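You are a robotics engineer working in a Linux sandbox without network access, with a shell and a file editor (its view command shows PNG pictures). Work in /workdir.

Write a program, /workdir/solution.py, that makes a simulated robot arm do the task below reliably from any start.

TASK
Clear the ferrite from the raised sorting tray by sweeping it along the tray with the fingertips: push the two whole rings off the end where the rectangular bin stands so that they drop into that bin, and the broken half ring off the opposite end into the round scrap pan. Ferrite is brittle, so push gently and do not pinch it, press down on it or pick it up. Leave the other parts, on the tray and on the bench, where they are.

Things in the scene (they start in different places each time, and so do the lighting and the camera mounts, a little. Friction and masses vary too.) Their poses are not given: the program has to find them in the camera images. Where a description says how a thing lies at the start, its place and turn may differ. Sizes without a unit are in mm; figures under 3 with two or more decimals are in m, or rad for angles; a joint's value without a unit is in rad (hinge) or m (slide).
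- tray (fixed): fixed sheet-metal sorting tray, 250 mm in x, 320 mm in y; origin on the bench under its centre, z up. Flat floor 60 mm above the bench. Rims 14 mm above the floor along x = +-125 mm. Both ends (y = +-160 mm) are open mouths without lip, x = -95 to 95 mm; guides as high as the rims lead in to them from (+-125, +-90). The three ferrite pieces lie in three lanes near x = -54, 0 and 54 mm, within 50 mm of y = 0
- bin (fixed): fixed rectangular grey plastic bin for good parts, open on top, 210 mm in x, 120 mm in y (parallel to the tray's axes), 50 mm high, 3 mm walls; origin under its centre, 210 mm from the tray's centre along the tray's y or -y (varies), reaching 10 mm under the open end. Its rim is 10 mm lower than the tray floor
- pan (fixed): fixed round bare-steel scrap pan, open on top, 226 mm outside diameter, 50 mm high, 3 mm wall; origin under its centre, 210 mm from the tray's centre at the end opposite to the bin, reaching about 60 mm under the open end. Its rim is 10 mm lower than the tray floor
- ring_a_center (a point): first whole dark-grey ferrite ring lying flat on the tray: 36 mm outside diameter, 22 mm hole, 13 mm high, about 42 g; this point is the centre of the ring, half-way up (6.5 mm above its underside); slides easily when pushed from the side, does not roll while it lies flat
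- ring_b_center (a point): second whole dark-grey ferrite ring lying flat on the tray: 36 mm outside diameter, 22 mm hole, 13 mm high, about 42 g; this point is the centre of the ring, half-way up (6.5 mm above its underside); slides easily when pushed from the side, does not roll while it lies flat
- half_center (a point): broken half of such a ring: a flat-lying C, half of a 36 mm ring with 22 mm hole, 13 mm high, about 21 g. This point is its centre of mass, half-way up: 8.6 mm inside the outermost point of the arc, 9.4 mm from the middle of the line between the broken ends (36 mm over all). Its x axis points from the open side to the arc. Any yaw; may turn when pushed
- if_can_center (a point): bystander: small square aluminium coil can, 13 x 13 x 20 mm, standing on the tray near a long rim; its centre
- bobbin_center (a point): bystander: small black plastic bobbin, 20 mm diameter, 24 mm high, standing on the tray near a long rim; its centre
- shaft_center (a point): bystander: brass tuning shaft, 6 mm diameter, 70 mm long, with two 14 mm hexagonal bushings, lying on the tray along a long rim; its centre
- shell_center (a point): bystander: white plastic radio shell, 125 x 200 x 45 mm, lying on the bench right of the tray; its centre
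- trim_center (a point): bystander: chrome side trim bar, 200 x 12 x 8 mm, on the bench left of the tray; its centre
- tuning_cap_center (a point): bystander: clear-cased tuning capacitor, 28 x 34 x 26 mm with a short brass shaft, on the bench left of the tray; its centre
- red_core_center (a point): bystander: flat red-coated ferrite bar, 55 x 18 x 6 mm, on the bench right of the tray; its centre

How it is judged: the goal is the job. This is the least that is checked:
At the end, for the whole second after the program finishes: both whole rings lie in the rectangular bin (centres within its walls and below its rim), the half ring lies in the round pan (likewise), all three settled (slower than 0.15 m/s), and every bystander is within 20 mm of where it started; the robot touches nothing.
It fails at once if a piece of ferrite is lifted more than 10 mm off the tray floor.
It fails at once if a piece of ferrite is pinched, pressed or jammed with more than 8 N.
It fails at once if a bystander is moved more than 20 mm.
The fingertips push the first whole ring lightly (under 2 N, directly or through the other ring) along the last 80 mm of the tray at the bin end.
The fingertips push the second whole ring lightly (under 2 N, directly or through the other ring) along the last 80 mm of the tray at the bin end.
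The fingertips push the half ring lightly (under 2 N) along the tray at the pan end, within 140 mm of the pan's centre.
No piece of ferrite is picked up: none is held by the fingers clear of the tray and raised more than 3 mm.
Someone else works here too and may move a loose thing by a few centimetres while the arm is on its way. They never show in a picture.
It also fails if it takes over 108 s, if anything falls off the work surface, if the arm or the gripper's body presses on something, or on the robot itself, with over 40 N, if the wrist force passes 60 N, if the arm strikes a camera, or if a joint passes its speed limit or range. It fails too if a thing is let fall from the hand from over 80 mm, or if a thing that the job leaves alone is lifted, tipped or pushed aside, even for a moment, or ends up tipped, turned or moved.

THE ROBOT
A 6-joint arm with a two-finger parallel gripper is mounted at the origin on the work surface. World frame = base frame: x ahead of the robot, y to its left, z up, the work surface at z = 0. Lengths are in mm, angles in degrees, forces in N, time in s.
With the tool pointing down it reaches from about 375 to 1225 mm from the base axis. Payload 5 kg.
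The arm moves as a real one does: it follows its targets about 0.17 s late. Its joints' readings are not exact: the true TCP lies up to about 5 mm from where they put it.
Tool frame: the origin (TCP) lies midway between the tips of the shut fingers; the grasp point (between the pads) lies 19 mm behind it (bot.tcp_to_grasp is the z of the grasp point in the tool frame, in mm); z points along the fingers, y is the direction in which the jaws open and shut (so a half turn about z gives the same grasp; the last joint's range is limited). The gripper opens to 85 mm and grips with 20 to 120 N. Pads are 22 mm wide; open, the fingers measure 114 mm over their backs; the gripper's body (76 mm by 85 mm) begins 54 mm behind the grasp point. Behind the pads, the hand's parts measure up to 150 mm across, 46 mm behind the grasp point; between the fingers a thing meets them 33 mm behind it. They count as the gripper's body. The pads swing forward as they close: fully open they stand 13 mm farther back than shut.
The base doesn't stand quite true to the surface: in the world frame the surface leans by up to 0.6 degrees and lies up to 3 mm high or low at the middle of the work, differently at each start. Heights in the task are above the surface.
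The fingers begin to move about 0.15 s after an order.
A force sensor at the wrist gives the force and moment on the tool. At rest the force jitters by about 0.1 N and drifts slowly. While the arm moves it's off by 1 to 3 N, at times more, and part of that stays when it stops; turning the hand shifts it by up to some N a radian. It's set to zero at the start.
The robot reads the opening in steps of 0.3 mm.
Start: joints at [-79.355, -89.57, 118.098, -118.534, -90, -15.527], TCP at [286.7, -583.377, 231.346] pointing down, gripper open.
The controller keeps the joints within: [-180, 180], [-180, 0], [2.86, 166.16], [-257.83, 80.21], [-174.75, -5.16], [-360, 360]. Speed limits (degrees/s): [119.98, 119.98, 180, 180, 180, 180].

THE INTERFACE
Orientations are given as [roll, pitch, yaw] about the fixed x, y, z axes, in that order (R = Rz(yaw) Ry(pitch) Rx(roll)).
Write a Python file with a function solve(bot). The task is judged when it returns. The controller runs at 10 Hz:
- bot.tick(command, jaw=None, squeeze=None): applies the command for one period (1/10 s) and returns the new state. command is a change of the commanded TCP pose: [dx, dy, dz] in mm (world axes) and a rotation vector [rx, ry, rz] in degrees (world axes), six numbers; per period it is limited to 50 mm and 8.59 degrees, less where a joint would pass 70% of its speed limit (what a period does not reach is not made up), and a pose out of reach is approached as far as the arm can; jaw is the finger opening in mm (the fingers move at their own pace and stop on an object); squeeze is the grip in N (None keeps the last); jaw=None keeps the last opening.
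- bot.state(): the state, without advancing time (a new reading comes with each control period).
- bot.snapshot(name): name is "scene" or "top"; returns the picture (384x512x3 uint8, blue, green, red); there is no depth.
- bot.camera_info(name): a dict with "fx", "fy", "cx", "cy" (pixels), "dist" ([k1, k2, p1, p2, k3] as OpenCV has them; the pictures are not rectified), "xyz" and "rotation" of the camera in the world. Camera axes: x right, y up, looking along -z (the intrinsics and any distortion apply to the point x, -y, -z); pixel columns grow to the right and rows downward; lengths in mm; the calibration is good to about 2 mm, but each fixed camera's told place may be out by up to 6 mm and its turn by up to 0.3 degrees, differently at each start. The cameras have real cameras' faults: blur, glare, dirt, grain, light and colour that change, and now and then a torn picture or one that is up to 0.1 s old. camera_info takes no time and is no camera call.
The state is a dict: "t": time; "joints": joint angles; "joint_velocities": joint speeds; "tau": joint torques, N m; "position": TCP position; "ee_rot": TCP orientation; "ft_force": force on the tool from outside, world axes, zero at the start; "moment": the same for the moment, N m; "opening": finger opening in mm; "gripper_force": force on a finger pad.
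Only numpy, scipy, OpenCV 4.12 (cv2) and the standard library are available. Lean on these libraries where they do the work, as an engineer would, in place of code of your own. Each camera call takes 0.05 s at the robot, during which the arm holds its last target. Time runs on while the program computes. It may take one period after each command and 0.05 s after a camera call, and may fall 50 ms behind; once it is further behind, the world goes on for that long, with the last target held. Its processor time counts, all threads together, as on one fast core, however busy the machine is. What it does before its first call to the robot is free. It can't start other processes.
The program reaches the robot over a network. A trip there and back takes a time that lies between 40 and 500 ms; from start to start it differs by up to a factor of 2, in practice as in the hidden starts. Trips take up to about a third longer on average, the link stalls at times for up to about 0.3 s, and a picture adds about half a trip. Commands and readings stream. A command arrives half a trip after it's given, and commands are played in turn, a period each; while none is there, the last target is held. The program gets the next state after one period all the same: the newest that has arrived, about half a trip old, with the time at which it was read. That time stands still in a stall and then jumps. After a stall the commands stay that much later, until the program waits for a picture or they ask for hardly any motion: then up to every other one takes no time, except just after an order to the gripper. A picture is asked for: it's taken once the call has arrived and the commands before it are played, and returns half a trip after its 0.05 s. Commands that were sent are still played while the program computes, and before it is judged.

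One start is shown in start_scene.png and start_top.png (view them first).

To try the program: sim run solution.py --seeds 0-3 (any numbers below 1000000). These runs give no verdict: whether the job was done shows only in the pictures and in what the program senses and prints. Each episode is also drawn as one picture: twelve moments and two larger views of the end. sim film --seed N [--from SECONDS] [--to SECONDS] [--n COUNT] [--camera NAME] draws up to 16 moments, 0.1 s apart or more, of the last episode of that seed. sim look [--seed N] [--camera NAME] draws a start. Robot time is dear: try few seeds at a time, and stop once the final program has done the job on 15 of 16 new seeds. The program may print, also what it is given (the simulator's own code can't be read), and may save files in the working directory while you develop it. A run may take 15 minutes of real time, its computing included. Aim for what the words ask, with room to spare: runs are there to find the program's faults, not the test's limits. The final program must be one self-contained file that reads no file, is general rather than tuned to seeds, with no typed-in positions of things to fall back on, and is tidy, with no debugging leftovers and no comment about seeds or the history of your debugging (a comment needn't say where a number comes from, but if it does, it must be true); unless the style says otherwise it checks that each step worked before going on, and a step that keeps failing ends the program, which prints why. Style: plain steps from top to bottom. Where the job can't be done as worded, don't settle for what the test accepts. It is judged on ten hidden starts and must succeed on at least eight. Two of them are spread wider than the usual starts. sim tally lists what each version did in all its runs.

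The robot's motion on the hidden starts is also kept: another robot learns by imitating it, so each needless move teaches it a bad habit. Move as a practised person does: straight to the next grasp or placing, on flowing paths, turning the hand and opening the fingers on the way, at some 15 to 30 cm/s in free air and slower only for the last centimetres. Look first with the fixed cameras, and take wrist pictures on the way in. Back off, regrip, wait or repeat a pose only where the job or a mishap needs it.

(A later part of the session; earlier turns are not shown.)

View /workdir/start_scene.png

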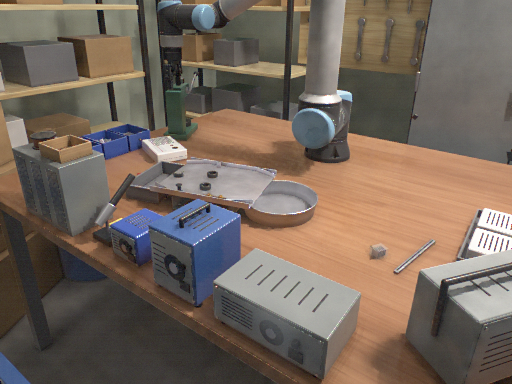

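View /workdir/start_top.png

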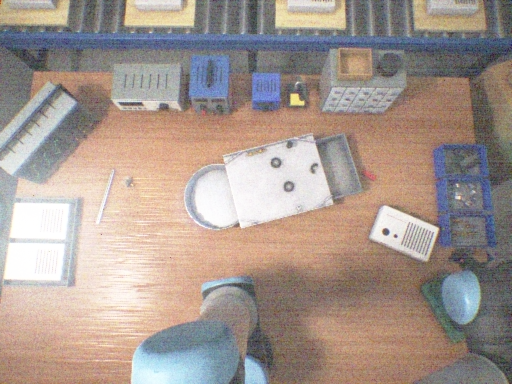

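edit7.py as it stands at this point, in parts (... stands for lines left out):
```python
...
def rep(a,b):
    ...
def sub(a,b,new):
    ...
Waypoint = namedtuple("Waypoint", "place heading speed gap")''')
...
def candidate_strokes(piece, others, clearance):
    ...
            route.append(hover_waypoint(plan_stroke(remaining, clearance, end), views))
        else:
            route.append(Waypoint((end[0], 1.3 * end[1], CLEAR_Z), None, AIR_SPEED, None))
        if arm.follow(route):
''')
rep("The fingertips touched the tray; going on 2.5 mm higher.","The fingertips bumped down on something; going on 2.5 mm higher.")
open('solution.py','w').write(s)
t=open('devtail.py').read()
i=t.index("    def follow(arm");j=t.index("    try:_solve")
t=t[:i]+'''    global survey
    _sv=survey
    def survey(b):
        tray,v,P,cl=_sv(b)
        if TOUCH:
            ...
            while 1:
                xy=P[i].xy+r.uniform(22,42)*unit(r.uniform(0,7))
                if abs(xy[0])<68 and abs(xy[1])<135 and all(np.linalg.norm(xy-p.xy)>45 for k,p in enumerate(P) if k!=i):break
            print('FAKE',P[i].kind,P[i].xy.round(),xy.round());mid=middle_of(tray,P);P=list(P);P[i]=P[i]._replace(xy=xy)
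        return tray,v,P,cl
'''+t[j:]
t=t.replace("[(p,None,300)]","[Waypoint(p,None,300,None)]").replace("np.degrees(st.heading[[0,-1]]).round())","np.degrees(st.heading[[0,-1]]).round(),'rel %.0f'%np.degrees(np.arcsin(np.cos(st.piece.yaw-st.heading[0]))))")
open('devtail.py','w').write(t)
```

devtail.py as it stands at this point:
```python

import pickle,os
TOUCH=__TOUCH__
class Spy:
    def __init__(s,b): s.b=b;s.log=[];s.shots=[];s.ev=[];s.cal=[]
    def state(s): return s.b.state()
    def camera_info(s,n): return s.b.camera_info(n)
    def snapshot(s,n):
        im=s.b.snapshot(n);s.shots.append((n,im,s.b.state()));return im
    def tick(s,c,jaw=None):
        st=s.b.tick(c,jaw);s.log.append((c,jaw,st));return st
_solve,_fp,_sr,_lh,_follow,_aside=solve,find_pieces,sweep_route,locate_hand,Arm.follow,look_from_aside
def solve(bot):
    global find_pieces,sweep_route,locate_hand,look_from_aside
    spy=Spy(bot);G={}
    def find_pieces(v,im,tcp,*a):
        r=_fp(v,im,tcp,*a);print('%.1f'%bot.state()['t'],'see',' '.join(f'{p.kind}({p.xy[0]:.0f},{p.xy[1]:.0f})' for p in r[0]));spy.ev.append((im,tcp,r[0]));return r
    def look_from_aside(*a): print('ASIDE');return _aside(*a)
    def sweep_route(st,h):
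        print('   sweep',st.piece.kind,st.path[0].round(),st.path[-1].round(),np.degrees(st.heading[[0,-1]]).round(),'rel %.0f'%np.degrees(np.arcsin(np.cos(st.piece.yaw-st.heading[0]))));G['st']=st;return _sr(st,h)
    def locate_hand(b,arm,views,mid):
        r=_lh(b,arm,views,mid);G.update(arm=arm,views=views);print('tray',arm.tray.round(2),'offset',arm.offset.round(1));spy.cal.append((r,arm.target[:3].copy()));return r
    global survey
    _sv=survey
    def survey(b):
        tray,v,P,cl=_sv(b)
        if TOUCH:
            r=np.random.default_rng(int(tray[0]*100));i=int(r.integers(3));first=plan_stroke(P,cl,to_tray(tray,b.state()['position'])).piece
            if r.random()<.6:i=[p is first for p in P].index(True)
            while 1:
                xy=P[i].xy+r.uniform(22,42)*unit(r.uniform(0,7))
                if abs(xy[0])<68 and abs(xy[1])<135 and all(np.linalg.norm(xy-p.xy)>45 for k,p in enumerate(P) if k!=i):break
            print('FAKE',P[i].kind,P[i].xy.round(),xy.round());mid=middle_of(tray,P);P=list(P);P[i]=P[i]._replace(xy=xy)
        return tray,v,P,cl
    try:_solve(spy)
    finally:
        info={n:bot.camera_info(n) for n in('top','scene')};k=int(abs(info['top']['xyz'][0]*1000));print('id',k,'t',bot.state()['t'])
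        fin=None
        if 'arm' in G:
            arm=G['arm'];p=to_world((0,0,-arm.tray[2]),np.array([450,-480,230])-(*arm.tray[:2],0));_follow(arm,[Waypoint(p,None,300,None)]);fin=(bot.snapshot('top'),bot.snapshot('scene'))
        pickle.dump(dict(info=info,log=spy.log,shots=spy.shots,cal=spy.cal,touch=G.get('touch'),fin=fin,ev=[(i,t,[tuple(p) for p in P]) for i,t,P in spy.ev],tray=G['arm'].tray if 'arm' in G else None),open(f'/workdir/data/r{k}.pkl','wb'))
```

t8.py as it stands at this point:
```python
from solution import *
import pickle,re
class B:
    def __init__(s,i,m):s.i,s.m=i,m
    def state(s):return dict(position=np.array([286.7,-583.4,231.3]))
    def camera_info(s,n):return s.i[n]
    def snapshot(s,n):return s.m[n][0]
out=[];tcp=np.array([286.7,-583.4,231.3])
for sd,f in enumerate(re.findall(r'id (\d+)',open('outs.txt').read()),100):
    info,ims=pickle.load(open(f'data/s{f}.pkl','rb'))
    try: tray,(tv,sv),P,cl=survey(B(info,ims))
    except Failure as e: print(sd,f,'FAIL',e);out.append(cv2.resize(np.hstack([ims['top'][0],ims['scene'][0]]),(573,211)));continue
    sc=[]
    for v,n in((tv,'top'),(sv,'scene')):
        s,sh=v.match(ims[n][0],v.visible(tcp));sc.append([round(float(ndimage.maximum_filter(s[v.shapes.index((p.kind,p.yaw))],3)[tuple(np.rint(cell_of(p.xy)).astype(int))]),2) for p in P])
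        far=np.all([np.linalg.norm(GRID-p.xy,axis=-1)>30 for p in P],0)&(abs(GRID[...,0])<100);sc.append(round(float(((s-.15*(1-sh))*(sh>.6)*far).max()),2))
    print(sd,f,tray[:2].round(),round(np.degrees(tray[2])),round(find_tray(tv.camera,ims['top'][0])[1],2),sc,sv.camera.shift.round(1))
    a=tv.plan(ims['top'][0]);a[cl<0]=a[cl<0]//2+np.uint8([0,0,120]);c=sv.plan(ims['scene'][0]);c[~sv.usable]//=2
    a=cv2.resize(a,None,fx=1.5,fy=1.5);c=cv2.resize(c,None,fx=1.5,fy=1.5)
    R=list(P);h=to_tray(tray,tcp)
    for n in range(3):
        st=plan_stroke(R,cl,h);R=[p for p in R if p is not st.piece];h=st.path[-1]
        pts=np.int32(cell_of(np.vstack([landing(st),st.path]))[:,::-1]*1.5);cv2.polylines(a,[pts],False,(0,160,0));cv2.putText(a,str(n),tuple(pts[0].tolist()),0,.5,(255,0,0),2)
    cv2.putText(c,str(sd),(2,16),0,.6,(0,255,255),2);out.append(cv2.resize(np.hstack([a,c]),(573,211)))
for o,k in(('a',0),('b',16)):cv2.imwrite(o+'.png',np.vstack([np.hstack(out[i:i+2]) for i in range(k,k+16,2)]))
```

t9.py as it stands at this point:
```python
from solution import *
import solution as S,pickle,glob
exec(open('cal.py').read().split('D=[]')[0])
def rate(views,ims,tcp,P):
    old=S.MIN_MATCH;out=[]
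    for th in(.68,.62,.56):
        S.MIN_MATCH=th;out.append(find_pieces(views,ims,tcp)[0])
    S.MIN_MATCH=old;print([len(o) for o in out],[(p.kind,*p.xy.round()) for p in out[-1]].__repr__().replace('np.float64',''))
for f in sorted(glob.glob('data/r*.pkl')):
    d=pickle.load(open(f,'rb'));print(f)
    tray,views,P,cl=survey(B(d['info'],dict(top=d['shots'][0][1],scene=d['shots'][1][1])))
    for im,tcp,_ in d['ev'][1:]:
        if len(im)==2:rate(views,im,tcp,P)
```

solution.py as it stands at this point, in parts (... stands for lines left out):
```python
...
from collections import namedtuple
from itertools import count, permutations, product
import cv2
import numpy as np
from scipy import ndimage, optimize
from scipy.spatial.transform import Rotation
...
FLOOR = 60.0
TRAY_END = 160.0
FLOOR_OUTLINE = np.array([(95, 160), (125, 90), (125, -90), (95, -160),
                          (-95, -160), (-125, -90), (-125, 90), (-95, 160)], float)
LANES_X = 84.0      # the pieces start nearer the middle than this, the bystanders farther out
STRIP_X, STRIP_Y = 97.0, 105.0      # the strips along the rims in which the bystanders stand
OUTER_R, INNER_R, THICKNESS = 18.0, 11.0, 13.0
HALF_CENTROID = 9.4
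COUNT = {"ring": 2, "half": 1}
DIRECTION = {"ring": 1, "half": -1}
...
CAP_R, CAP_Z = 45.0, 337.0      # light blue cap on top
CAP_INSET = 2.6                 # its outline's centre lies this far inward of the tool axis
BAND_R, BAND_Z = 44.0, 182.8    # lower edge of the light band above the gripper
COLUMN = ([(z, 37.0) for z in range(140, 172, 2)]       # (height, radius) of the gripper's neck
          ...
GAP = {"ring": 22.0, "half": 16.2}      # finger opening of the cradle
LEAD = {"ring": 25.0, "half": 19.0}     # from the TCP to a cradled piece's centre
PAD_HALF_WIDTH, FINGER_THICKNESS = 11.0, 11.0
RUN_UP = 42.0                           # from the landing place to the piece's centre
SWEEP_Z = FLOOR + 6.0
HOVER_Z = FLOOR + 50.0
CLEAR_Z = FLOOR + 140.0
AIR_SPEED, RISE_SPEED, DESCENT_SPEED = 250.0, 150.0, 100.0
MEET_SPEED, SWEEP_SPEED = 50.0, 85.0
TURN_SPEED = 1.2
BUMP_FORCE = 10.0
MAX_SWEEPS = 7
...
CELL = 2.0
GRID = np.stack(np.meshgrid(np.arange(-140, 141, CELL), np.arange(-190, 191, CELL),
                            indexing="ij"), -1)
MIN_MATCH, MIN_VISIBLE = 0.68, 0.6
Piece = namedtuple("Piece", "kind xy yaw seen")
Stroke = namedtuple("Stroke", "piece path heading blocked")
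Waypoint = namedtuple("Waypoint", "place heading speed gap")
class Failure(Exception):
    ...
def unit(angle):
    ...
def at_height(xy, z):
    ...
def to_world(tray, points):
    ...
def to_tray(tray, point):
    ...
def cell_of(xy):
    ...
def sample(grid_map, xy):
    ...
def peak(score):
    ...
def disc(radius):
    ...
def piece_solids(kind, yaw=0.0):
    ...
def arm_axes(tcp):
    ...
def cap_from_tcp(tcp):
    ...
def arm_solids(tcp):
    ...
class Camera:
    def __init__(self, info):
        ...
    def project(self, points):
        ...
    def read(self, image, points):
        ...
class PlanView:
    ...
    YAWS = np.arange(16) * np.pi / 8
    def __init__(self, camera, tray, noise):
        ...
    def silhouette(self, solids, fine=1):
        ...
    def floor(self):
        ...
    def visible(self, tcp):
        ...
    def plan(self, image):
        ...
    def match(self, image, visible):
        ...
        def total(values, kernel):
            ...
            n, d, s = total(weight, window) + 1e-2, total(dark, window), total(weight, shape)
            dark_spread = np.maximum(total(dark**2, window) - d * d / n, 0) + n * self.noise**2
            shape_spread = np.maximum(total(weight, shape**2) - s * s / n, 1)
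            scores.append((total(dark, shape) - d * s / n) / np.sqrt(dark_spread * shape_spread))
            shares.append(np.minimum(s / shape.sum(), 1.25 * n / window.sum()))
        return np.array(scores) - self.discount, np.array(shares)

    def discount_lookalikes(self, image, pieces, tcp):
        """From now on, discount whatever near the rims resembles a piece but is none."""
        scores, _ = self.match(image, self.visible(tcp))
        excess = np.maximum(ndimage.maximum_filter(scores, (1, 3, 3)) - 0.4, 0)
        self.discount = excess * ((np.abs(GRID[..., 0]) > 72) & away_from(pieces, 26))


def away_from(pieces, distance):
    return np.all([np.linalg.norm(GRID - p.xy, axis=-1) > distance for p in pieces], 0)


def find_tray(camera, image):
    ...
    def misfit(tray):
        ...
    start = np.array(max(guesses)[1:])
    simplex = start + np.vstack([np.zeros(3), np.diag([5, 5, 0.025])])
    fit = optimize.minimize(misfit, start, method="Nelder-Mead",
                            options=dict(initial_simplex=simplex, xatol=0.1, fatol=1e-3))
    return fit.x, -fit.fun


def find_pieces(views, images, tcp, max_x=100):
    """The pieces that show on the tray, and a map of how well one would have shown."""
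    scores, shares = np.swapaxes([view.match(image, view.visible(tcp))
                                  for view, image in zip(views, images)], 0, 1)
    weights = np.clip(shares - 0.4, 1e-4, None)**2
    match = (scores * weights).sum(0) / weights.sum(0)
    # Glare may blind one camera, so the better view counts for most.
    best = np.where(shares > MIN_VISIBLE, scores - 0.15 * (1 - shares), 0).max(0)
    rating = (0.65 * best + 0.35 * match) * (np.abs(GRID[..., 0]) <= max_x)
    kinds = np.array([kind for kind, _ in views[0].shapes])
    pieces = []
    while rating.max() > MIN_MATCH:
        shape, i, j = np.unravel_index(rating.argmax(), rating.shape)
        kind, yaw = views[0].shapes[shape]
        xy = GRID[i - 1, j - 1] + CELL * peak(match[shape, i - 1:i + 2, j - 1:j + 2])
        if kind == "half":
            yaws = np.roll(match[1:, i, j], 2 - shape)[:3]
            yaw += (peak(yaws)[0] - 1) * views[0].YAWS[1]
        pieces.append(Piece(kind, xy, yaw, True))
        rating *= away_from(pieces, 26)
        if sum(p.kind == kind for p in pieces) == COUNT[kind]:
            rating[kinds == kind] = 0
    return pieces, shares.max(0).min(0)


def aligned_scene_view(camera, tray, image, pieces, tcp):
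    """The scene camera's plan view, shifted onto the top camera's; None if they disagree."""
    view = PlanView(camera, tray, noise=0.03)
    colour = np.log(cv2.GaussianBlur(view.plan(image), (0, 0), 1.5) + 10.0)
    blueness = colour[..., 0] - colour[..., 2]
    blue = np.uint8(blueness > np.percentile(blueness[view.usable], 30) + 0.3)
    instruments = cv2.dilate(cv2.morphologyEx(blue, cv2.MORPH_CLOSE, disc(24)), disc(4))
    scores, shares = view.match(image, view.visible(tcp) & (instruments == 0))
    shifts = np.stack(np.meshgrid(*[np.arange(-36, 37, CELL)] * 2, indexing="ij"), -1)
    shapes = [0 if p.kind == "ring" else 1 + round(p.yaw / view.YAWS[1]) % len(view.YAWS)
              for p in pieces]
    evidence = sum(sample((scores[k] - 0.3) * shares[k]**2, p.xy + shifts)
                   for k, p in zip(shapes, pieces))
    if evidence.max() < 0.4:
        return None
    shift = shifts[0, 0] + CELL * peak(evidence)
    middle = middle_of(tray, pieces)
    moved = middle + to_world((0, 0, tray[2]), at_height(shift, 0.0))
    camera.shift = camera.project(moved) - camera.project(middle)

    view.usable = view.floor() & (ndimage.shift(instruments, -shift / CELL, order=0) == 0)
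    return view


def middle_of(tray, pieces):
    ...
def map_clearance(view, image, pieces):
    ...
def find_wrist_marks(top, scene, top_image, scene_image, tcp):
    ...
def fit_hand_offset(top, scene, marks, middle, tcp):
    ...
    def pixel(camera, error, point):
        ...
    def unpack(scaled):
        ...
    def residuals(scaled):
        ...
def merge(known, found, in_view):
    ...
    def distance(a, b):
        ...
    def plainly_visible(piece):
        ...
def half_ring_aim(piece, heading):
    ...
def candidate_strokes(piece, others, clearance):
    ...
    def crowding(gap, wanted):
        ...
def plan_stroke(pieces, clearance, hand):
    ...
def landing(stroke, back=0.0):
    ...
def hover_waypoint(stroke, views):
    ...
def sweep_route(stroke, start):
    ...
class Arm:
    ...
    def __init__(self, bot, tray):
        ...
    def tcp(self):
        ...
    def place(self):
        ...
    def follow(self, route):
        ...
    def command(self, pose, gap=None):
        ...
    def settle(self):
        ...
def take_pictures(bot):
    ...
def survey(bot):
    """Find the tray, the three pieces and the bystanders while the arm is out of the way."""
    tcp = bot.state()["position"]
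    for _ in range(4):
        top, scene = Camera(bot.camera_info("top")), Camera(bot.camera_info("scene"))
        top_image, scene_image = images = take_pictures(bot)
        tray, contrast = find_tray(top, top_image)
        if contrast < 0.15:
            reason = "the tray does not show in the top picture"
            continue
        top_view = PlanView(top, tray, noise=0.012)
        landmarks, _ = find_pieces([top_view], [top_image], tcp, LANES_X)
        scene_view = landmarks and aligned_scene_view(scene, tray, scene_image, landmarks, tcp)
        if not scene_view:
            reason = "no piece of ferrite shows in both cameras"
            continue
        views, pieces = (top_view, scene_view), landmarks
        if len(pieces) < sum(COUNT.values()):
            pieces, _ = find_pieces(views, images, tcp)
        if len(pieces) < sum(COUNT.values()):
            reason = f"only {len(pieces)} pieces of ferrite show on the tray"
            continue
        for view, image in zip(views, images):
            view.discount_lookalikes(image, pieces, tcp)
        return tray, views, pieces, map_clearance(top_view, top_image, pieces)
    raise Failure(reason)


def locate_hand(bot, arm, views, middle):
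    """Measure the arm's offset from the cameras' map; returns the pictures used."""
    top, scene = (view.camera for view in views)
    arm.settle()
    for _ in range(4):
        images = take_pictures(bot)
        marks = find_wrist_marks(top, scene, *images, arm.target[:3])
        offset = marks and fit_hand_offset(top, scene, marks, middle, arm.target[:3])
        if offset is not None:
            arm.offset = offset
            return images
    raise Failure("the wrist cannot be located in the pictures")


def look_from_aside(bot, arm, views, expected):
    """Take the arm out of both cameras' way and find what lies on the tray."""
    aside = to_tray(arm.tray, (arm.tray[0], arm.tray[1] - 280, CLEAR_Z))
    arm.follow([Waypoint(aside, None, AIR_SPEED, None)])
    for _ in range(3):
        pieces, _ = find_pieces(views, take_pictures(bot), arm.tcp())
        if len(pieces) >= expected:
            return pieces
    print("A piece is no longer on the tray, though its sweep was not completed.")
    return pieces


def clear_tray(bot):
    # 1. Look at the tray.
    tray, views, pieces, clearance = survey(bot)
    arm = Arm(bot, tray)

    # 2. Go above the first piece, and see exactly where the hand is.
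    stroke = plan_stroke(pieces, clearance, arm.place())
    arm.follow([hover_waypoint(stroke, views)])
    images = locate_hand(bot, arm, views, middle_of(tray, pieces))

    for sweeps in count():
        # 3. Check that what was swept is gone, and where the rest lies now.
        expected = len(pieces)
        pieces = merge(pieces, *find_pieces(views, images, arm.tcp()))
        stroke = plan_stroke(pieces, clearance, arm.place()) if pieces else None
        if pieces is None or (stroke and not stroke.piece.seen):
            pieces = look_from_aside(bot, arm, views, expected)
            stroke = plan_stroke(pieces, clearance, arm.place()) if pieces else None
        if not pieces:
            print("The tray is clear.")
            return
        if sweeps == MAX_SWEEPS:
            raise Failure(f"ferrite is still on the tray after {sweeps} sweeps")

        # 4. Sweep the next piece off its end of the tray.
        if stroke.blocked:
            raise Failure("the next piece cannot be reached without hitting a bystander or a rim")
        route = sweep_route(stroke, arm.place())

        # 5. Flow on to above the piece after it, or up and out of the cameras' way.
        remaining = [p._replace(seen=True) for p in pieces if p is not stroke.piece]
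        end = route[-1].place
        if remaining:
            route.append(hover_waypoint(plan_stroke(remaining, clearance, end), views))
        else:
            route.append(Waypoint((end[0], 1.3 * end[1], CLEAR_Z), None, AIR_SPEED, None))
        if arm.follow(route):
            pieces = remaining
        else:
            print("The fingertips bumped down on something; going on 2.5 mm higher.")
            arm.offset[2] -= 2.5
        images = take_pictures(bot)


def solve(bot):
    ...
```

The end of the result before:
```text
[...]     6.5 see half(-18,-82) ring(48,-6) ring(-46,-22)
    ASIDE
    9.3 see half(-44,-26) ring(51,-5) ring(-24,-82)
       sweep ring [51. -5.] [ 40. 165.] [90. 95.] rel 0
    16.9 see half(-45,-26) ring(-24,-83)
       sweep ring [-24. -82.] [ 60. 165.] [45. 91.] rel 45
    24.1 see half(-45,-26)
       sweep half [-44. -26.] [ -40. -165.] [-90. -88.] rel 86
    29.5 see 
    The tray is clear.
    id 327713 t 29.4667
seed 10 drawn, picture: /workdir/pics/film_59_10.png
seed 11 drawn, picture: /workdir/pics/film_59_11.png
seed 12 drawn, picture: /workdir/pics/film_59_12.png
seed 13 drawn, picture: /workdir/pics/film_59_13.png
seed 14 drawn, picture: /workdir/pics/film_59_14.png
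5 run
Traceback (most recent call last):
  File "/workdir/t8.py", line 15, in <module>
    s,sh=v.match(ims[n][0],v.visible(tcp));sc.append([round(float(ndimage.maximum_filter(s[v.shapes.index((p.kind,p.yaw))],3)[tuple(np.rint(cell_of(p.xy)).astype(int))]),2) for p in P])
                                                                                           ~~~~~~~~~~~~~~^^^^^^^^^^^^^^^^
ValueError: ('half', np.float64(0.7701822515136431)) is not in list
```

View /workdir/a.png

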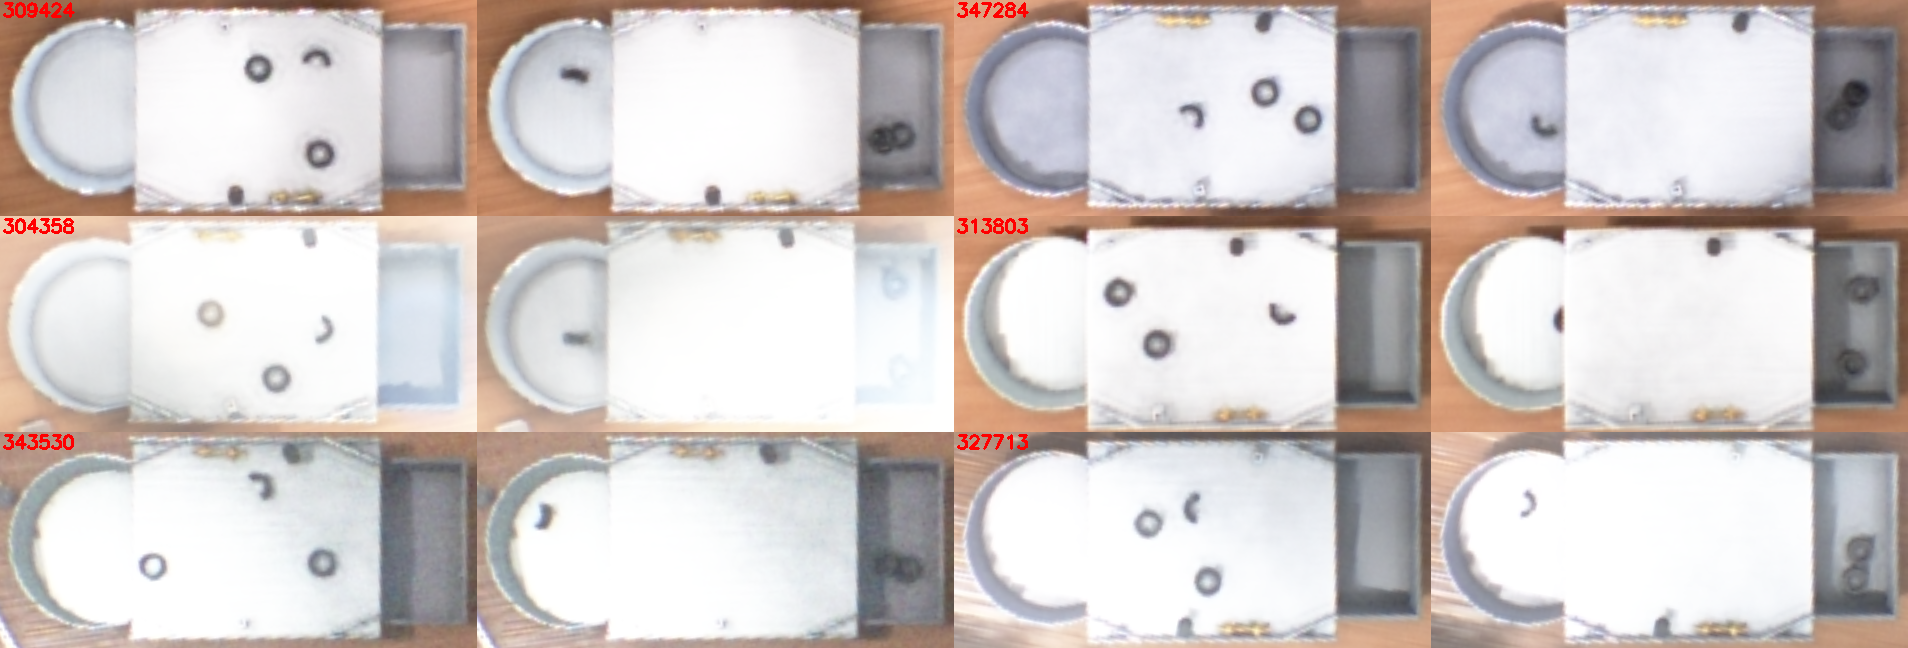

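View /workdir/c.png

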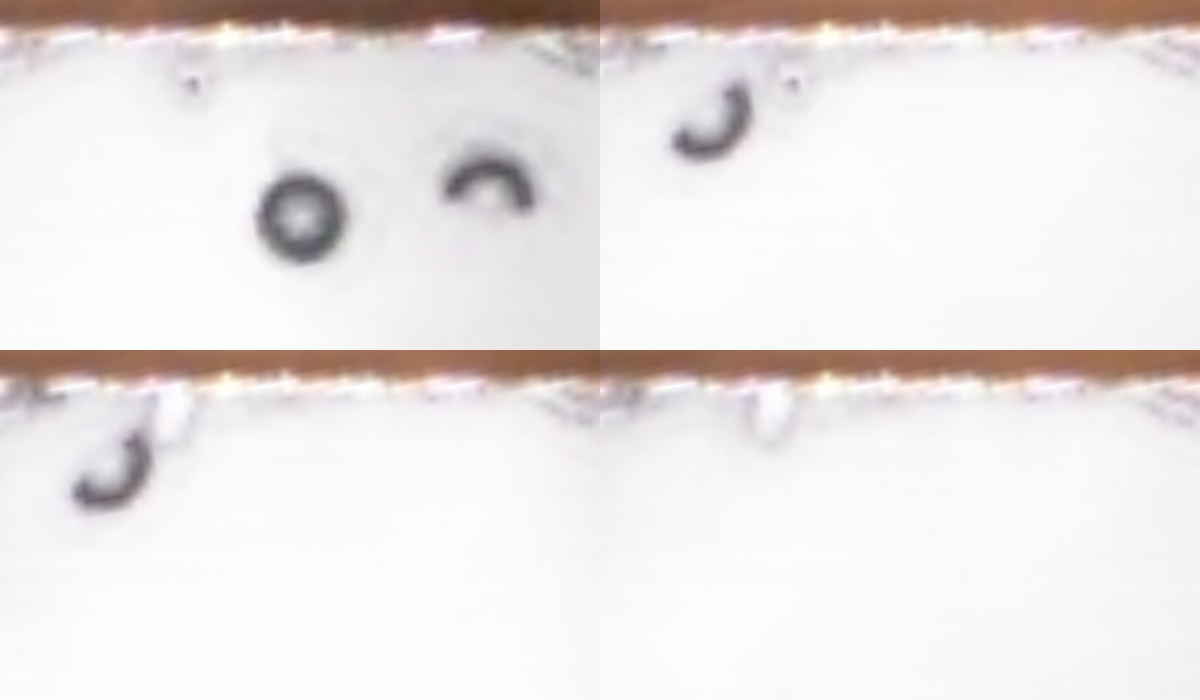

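```bash
cd /workdir; cat > t12.py <<'E'
from solution import *
import pickle,sys
exec(open('cal.py').read().split('D=[]')[0])
d=pickle.load(open('data/r304358.pkl','rb'))
tray,views,P,cl=survey(B(d['info'],dict(top=d['shots'][0][1],scene=d['shots'][1][1])));R=[]
for im,tcp,_ in d['ev'][1:7]:
    r=[]
    for v,i in zip(views,im):
        a=v.plan(i);vis=v.visible(tcp);a[~vis]=a[~vis]*.7;r.append(a);s,sh=v.match(i,vis);print(s[0,103:109,104:111].max().round(2),sh[0,106,107].round(2),end=' | ')
    print();R.append(np.hstack(r))
cv2.imwrite('a.png',cv2.resize(np.vstack([np.hstack(R[i:i+2]) for i in(0,2,4)]),None,fx=2,fy=2))
E
python3 t12.py
```

View /workdir/a.png

```text
0.0 -0.0 | 0.86 0.5 | 
0.43 0.04 | 0.85 0.61 | 
0.0 1.0 | 0.86 0.61 | 
0.15 1.0 | 0.86 0.61 | 
0.57 1.0 | 0.86 0.61 | 
0.98 0.07 | 0.85 0.61 |
```

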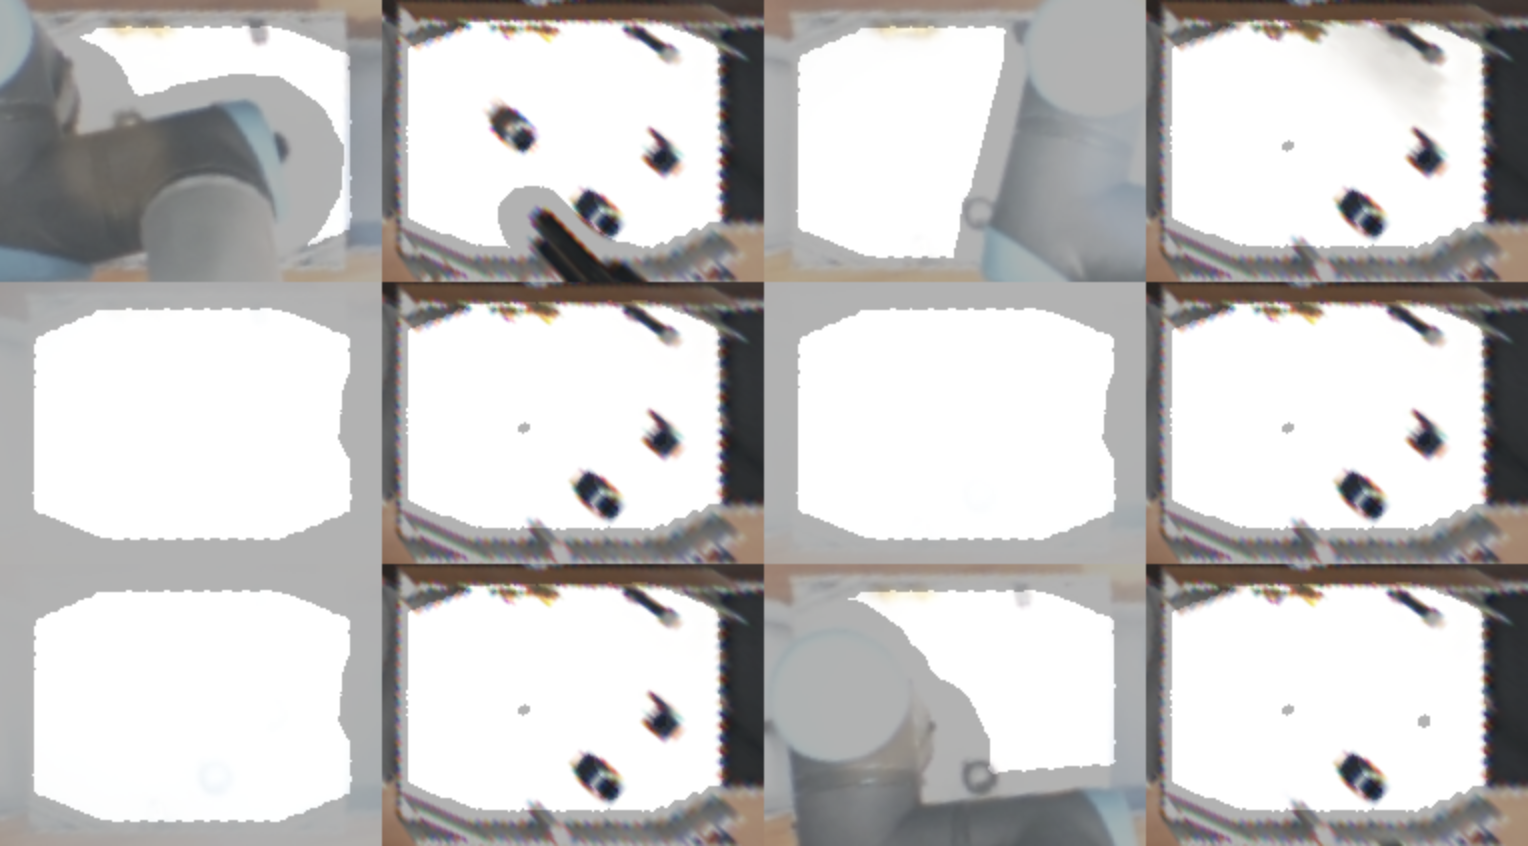

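```bash
cd /workdir; cat > edit8.py <<'E'
s=open('solution.py').read()
def rep(a,b):
    global s
    assert a in s,a
    s=s.replace(a,b)
def sub(a,b,new):
    global s
    i=s.index(a);j=s.index(b,i) if b else len(s);s=s[:i]+new+s[j:]
sub("def find_pieces","def aligned_scene_view",'''class Look:
    """What one picture from each of the views (top first) says about the pieces."""

    def __init__(self, views, images, tcp):
        self.shapes = views[0].shapes
        self.kinds = np.array([kind for kind, _ in self.shapes])
        scores, shares = np.swapaxes([view.match(image, view.visible(tcp))
                                      for view, image in zip(views, images)], 0, 1)
        # The top view is the sharper one, but glare may wash either of them out.
        trust = np.array([np.where(view.washed_out(image), 0.02, weight)
                          for view, image, weight in zip(views, images, (2.0, 1.0))])
        weights = np.clip(shares - 0.4, 1e-3, None)**2 * trust[:, None]
        self.match = (scores * weights).sum(0) / weights.sum(0)
        best = np.where(shares > MIN_VISIBLE, scores - 0.15 * (1 - shares), 0).max(0)
        self.rating = 0.65 * best + 0.35 * self.match
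        self.in_view = shares.min(1)

    def plainly_visible(self, piece):
        return max(sample(share, piece.xy)[0] for share in self.in_view) > 0.85

    def confirms(self, piece):
        """Whether a known piece still lies in its place: its shape fits, and best right there."""
        rating = self.rating[self.kinds == piece.kind].max(0)
        here, nearby = (rating[~away_from([piece], r)].max() for r in (5, 20))
        return here > MIN_MATCH - 0.04 and here > nearby - 0.04

    def find(self, known=(), max_x=100):
        """The pieces that show, apart from the known ones."""
        pieces = list(known)
        while True:
            wanted = [sum(p.kind == kind for p in pieces) < COUNT[kind] for kind in self.kinds]
            rating = self.rating * np.array(wanted)[:, None, None]
            rating *= (np.abs(GRID[..., 0]) <= max_x) & away_from(pieces, 26)
            if rating.max() < MIN_MATCH:
                return pieces[len(known):]
            match = np.where(rating > MIN_MATCH - 0.04, self.match, -1)
            shape, i, j = np.unravel_index(match.argmax(), match.shape)
            kind, yaw = self.shapes[shape]
            xy = GRID[i - 1, j - 1] + CELL * peak(self.match[shape, i - 1:i + 2, j - 1:j + 2])
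            if kind == "half":
                neighbours = np.roll(self.match[1:, i, j], 2 - shape)[:3]
                yaw += (peak(neighbours)[0] - 1) * PlanView.YAWS[1]
            pieces.append(Piece(kind, xy, yaw, True))

    def update(self, known):
        """The known pieces as they lie now, hidden ones included; None if that is in doubt."""
        known = [p._replace(seen=self.confirms(p)) for p in known]
        pieces, missing = [p for p in known if p.seen], [p for p in known if not p.seen]
        for new in self.find(pieces):
            origins = [p for p in missing if np.linalg.norm(p.xy - new.xy) < 70]
            if [p.kind for p in origins] != [new.kind] or not self.plainly_visible(new):
                return None
            pieces.append(new)
            missing = [p for p in missing if p is not origins[0]]
        return None if any(map(self.plainly_visible, missing)) else pieces + missing


''')
sub("def merge","# ------","")
rep("    def discount_look",'''    def washed_out(self, image):
        return cv2.erode(self.plan(image).min(2), disc(20)) > 247

    def discount_look''')
rep("return np.all([np.linalg.norm(GRID - p.xy, axis=-1) > distance for p in pieces], 0)","return np.all([np.linalg.norm(GRID - p.xy, axis=-1) > distance for p in pieces], axis=0)")
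rep("(0, 0), 1.5) + 10.0)","(0, 0), 1.5) + 25.0)")
sub("    blue = np.uint8(","    scores, shares = view.match(image, view.visible(tcp) & (ins",'''    blue = blueness > np.percentile(blueness[view.usable], 30) + 0.25
    blue = ndimage.binary_propagation(blue & (np.abs(GRID[..., 0]) > 130), mask=blue)
    instruments = cv2.dilate(cv2.morphologyEx(np.uint8(blue), cv2.MORPH_CLOSE, disc(24)), disc(4))
''')
rep("noise=0.012","noise=0.006")
rep("landmarks, _ = find_pieces([top_view], [top_image], tcp, LANES_X)","landmarks = Look([top_view], [top_image], tcp).find(max_x=LANES_X)")
rep("pieces, _ = find_pieces(views, images, tcp)","pieces = landmarks + Look(views, images, tcp).find(landmarks)")
rep("    for _ in range(4):\n        top, scene = Camera","    for _ in range(8):\n        top, scene = Camera")
sub("def look_from_aside","def clear_tray",'''def look_from_aside(bot, arm, views, known):
    """Take the arm out of both cameras' way and find what lies on the tray."""
    aside = to_tray(arm.tray, (arm.tray[0], arm.tray[1] - 280, CLEAR_Z))
    arm.follow([Waypoint(aside, None, AIR_SPEED, None)])
    for _ in range(3):
        look = Look(views, take_pictures(bot), arm.tcp())
        pieces = [p._replace(seen=True) for p in known if look.confirms(p)]
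        pieces += look.find(pieces)
        if len(pieces) >= len(known):
            return pieces
    print("A piece is no longer on the tray, though its sweep was not completed.")
    return pieces


''')
rep('''        expected = len(pieces)
        pieces = merge(pieces, *find_pieces(views, images, arm.tcp()))
''','''        known, pieces = pieces, Look(views, images, arm.tcp()).update(pieces)
''')
rep("views, expected)\n","views, known)\n")
open('solution.py','w').write(s)
t=open('devtail.py').read()
t=t.replace("_solve,_fp,","_solve,_up,").replace("=solve,find_pieces,","=solve,Look.update,").replace("global find_pieces,","global ")
i=t.index("    def find_pieces");j=t.index("    def look_from_aside")
t=t[:i]+'''    F=lambda P:None if P is None else ' '.join(f'{p.kind}({p.xy[0]:.0f},{p.xy[1]:.0f}){"" if p.seen else "?"}' for p in P)
    _in=Look.__init__
    def init(s,v,im,tcp):_in(s,v,im,tcp);spy.ev.append((im,tcp,[]))
    def update(s,k):
        r=_up(s,k);print('%.1f'%bot.state()['t'],F(k),'->',F(r));spy.ev[-1][2].extend(k);return r
    Look.__init__=init;Look.update=update
'''+t[j:]
t=t.replace("print('ASIDE');return _aside(*a)","r=_aside(*a);print('ASIDE',F(r));return r")
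open('devtail.py','w').write(t)
t=open('t8.py').read().replace("v.shapes.index((p.kind,p.yaw))","0 if p.kind=='ring' else 1+round(p.yaw/v.YAWS[1])%16");open('t8.py','w').write(t)
E
python3 edit8.py; python3 t8.py
cat > t9.py <<'E'
from solution import *
import solution as S,pickle,glob
exec(open('cal.py').read().split('D=[]')[0])
F=lambda P:None if P is None else ' '.join(f'{p.kind[0]}({p.xy[0]:.0f},{p.xy[1]:.0f}){"" if p.seen else "?"}' for p in P)
for f in sorted(glob.glob('data/r*.pkl')):
    d=pickle.load(open(f,'rb'))
    tray,views,P,cl=survey(B(d['info'],dict(top=d['shots'][0][1],scene=d['shots'][1][1])));print(f,F(P))
    for im,tcp,_ in d['ev'][1:]:
        if len(im)==2:
            L=Look(views,im,tcp);c=[p for p in P if L.confirms(p)]
            print('    ',''.join('#' if L.confirms(p) else '.' if L.plainly_visible(p) else '?' for p in P),F(L.find(c)),'%.2f'%(L.rating*(abs(GRID[...,0])<=100)*away_from(c,26)).max(),end=' |')
    print()
E
python3 t9.py
```

View /workdir/a.png

```text
100 335836 [560.  45.] 4 0.51 [[0.96, 0.92, 0.9], 0.5, [0.79, 0.88, 0.9], 0.48] [3.  0.6]
101 305745 [467.  92.] -9 0.52 [[0.95, 0.93, 0.9], 0.44, [0.89, 0.93, 0.89], 0.5] [-0.4  1.7]
102 311544 [615. -84.] 173 0.35 [[0.95, 0.94, 0.93], 0.43, [0.87, 0.83, 0.78], 0.5] [-0.1  0.8]
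103 317267 [ 557. -112.] 12 0.45 [[0.95, 0.94, 0.88], 0.39, [0.8, 0.86, 0.88], 0.59] [-3.3  0.5]
104 341289 [591.  23.] 5 0.56 [[0.97, 0.95, 0.92], 0.51, [0.93, 0.94, 0.95], 0.44] [-1.2  1.2]
105 313582 [640. -63.] 166 0.34 [[0.93, 0.92, 0.9], 0.44, [0.93, 0.91, 0.9], 0.52] [-0.8 -4.3]
106 301964 [643. -29.] 173 0.51 [[0.96, 0.94, 0.94], 0.58, [0.9, 0.85, 0.9], 0.51] [ 0.7 -0.1]
107 309424 [524. -65.] -10 0.51 [[0.94, 0.94, 0.9], 0.52, [0.89, 0.88, 0.92], 0.5] [0.2 2.1]
108 319663 [444. 146.] 183 0.39 [[0.95, 0.94, 0.84], 0.46, [0.92, 0.94, 0.86], 0.68] [ 2.3 -1.8]
109 312474 [609. -41.] 190 0.39 [[0.9, 0.88, 0.87], 0.4, [0.85, 0.52, 0.78], 0.41] [3.6 0.9]
110 305185 [ 522. -145.] 3 0.31 [[0.94, 0.93, 0.91], 0.5, [0.88, 0.88, 0.83], 0.51] [-0.7  3.7]
111 342054 [ 506. -172.] 5 0.46 [[0.93, 0.92, 0.86], 0.58, [0.93, 0.86, 0.94], 0.49] [2.5 0.2]
112 298945 [565. 111.] 180 0.41 [[0.86, 0.86, 0.85], 0.56, [0.91, 0.88, 0.92], 0.46] [-3.3  1. ]
113 315996 [580. -90.] -5 0.47 [[0.95, 0.95, 0.9], 0.49, [0.92, 0.86, 0.94], 0.51] [ 1.5 -1. ]
114 332880 [479. 152.] 177 0.47 [[0.87, 0.86, 0.85], 0.65, [0.9, 0.88, 0.85], 0.55] [3.7 2.4]
115 307939 [511.  -7.] 191 0.29 [[0.9, 0.89, 0.85], 0.53, [0.91, 0.94, 0.94], 0.77] [-3.   0.8]
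116 337362 [468. 125.] 195 0.24 [[0.98, 0.94, 0.93], 0.39, [0.86, 0.93, 0.94], 0.41] [-0.6 -0.2]
117 328542 [547.  -7.] -12 0.5 [[0.95, 0.89, 0.88], 0.59, [0.86, 0.77, 0.83], 0.57] [-1.  -0.1]
118 314718 [562. 149.] 170 0.45 [[0.95, 0.94, 0.89], 0.58, [0.8, 0.79, 0.8], 0.47] [-0.7  0.5]
119 336753 [543.  33.] -13 0.39 [[0.97, 0.94, 0.93], 0.4, [0.88, 0.9, 0.86], 0.43] [-2.3 -2.2]
120 331041 [576. -28.] 6 0.43 [[0.95, 0.94, 0.93], 0.49, [0.88, 0.85, 0.83], 0.4] [1.4 1.4]
121 315369 [557. -36.] 183 0.5 [[0.94, 0.85, 0.84], 0.58, [0.88, 0.93, 0.93], 0.49] [2.4 2.5]
122 304765 [631. -19.] -3 0.38 [[0.92, 0.92, 0.88], 0.45, [0.93, 0.94, 0.94], 0.51] [0.  3.4]
123 324556 [595.  88.] 187 0.32 [[0.94, 0.93, 0.9], 0.55, [0.94, 0.93, 0.9], 0.45] [ 0.1 -1.6]
124 355729 [493.  42.] 8 0.47 [[0.95, 0.94, 0.92], 0.51, [0.89, 0.9, 0.9], 0.57] [4.4 0.3]
125 307541 [469.  54.] 169 0.35 [[0.9, 0.88, 0.88], 0.48, [0.9, 0.89, 0.91], 0.54] [-0.3  0.8]
126 319652 [516. 122.] 17 0.41 [[0.96, 0.92, 0.91], 0.4, [0.92, 0.95, 0.94], 0.5] [3.1 1.8]
127 315367 [511.  53.] 14 0.3 [[0.93, 0.91, 0.86], 0.5, [0.89, 0.79, 0.87], 0.56] [-0.1 -0.8]
128 346582 [590. 101.] 182 0.5 [[0.95, 0.95, 0.94], 0.51, [0.93, 0.92, 0.94], 0.44] [1.9 1.7]
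129 328942 [628.  -6.] 183 0.47 [[0.94, 0.9, 0.89], 0.51, [0.89, 0.9, 0.91], 0.47] [-2.9 -1. ]
130 313779 [542.  41.] -9 0.51 [[0.94, 0.92, 0.89], 0.46, [0.91, 0.94, 0.93], 0.49] [ 0.3 -1.5]
131 309698 [595. -88.] 190 0.52 [[0.94, 0.94, 0.86], 0.56, [0.84, 0.85, 0.94], 0.47] [-0.8  3.9]
data/r293330.pkl r(32,14) h(2,-68) r(-22,50)
     ###  0.63 |     ##.  0.52 |     #..  0.58 |     ...  0.49 |
data/r304358.pkl h(12,89) r(72,25) r(-10,-60)
     ###  0.51 |     ##.  0.45 |     ##.  0.48 |     ##.  0.48 |     ##.  0.41 |     .#.  0.48 |     ...  0.55 |
data/r309424.pkl r(57,79) h(-68,79) r(-53,1)
     ###  0.61 |     ##.  0.55 |     .#.  0.58 |     ...  0.51 |
data/r310368.pkl r(34,-96) r(-60,-91) h(43,23)
     ###  0.66 |     .##  0.52 |     .#.  0.60 |     ...  0.52 |
data/r311544.pkl r(-16,-122) r(34,-18) h(26,52)
     ###  0.54 |     .##  0.57 |     .#.  0.54 |     ...  0.57 |
data/r312321.pkl h(39,-38) r(-39,-97) r(-4,26)
     ###  0.63 |     #?.  0.53 |     .#.  0.52 |     ...  0.65 |
data/r312474.pkl r(-61,97) h(-14,-95) r(35,37)
     ###  0.46 |     ###  0.55 |     .##  0.48 |     ..#  0.46 |     ...  0.64 |
data/r313803.pkl h(-14,89) r(23,-70) r(-44,-120)
     ###  0.53 |     #.#  0.61 |     ..#  0.59 |     ...  0.38 |
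data/r314520.pkl r(-54,-44) h(-36,116) r(57,-59)
     ###  0.48 |     ##.  0.52 |     #??  0.63 |     .?.  0.61 |
data/r315367.pkl r(-39,20) h(-31,90) r(35,-43)
     ###  0.60 |     ##.  0.67 |     #..  0.58 |     ...  0.49 |
data/r327713.pkl h(-44,-26) r(50,-4) r(-24,-81)
     ###  0.57 |     ###  0.61 |     #.#  0.57 |     #..  0.54 |     ...  0.54 |
data/r328942.pkl h(-49,-83) r(-18,8) r(17,-112)
     ###  0.46 |     #?#  0.67 |     ..#  0.60 |     ...  0.58 |
data/r337362.pkl h(-60,118) r(3,116) r(-15,24)
     ###  0.49 |     #.#  0.53 |     #..  0.50 |     ...  0.51 |
data/r338309.pkl r(20,32) h(-45,87) r(22,-84)
     ###  0.50 |     .##  0.50 |     ..#  0.47 |     ...  0.56 |
data/r343530.pkl r(32,86) r(36,-133) h(-69,11)
     ###  0.64 |     ###  0.65 |     .##  0.56 |     .#.  0.57 |     ...  0.53 |
data/r347284.pkl h(9,-22) r(-18,69) r(17,124)
     ###  0.70 |     ###  0.63 |     ##?  0.68 |     #..  0.67 |     ...  0.47 |
data/r347883.pkl h(0,-98) r(33,-38) r(13,59)
     ###  0.65 |     ##.  0.64 |     .#.  0.56 |     ...  0.58 |
```

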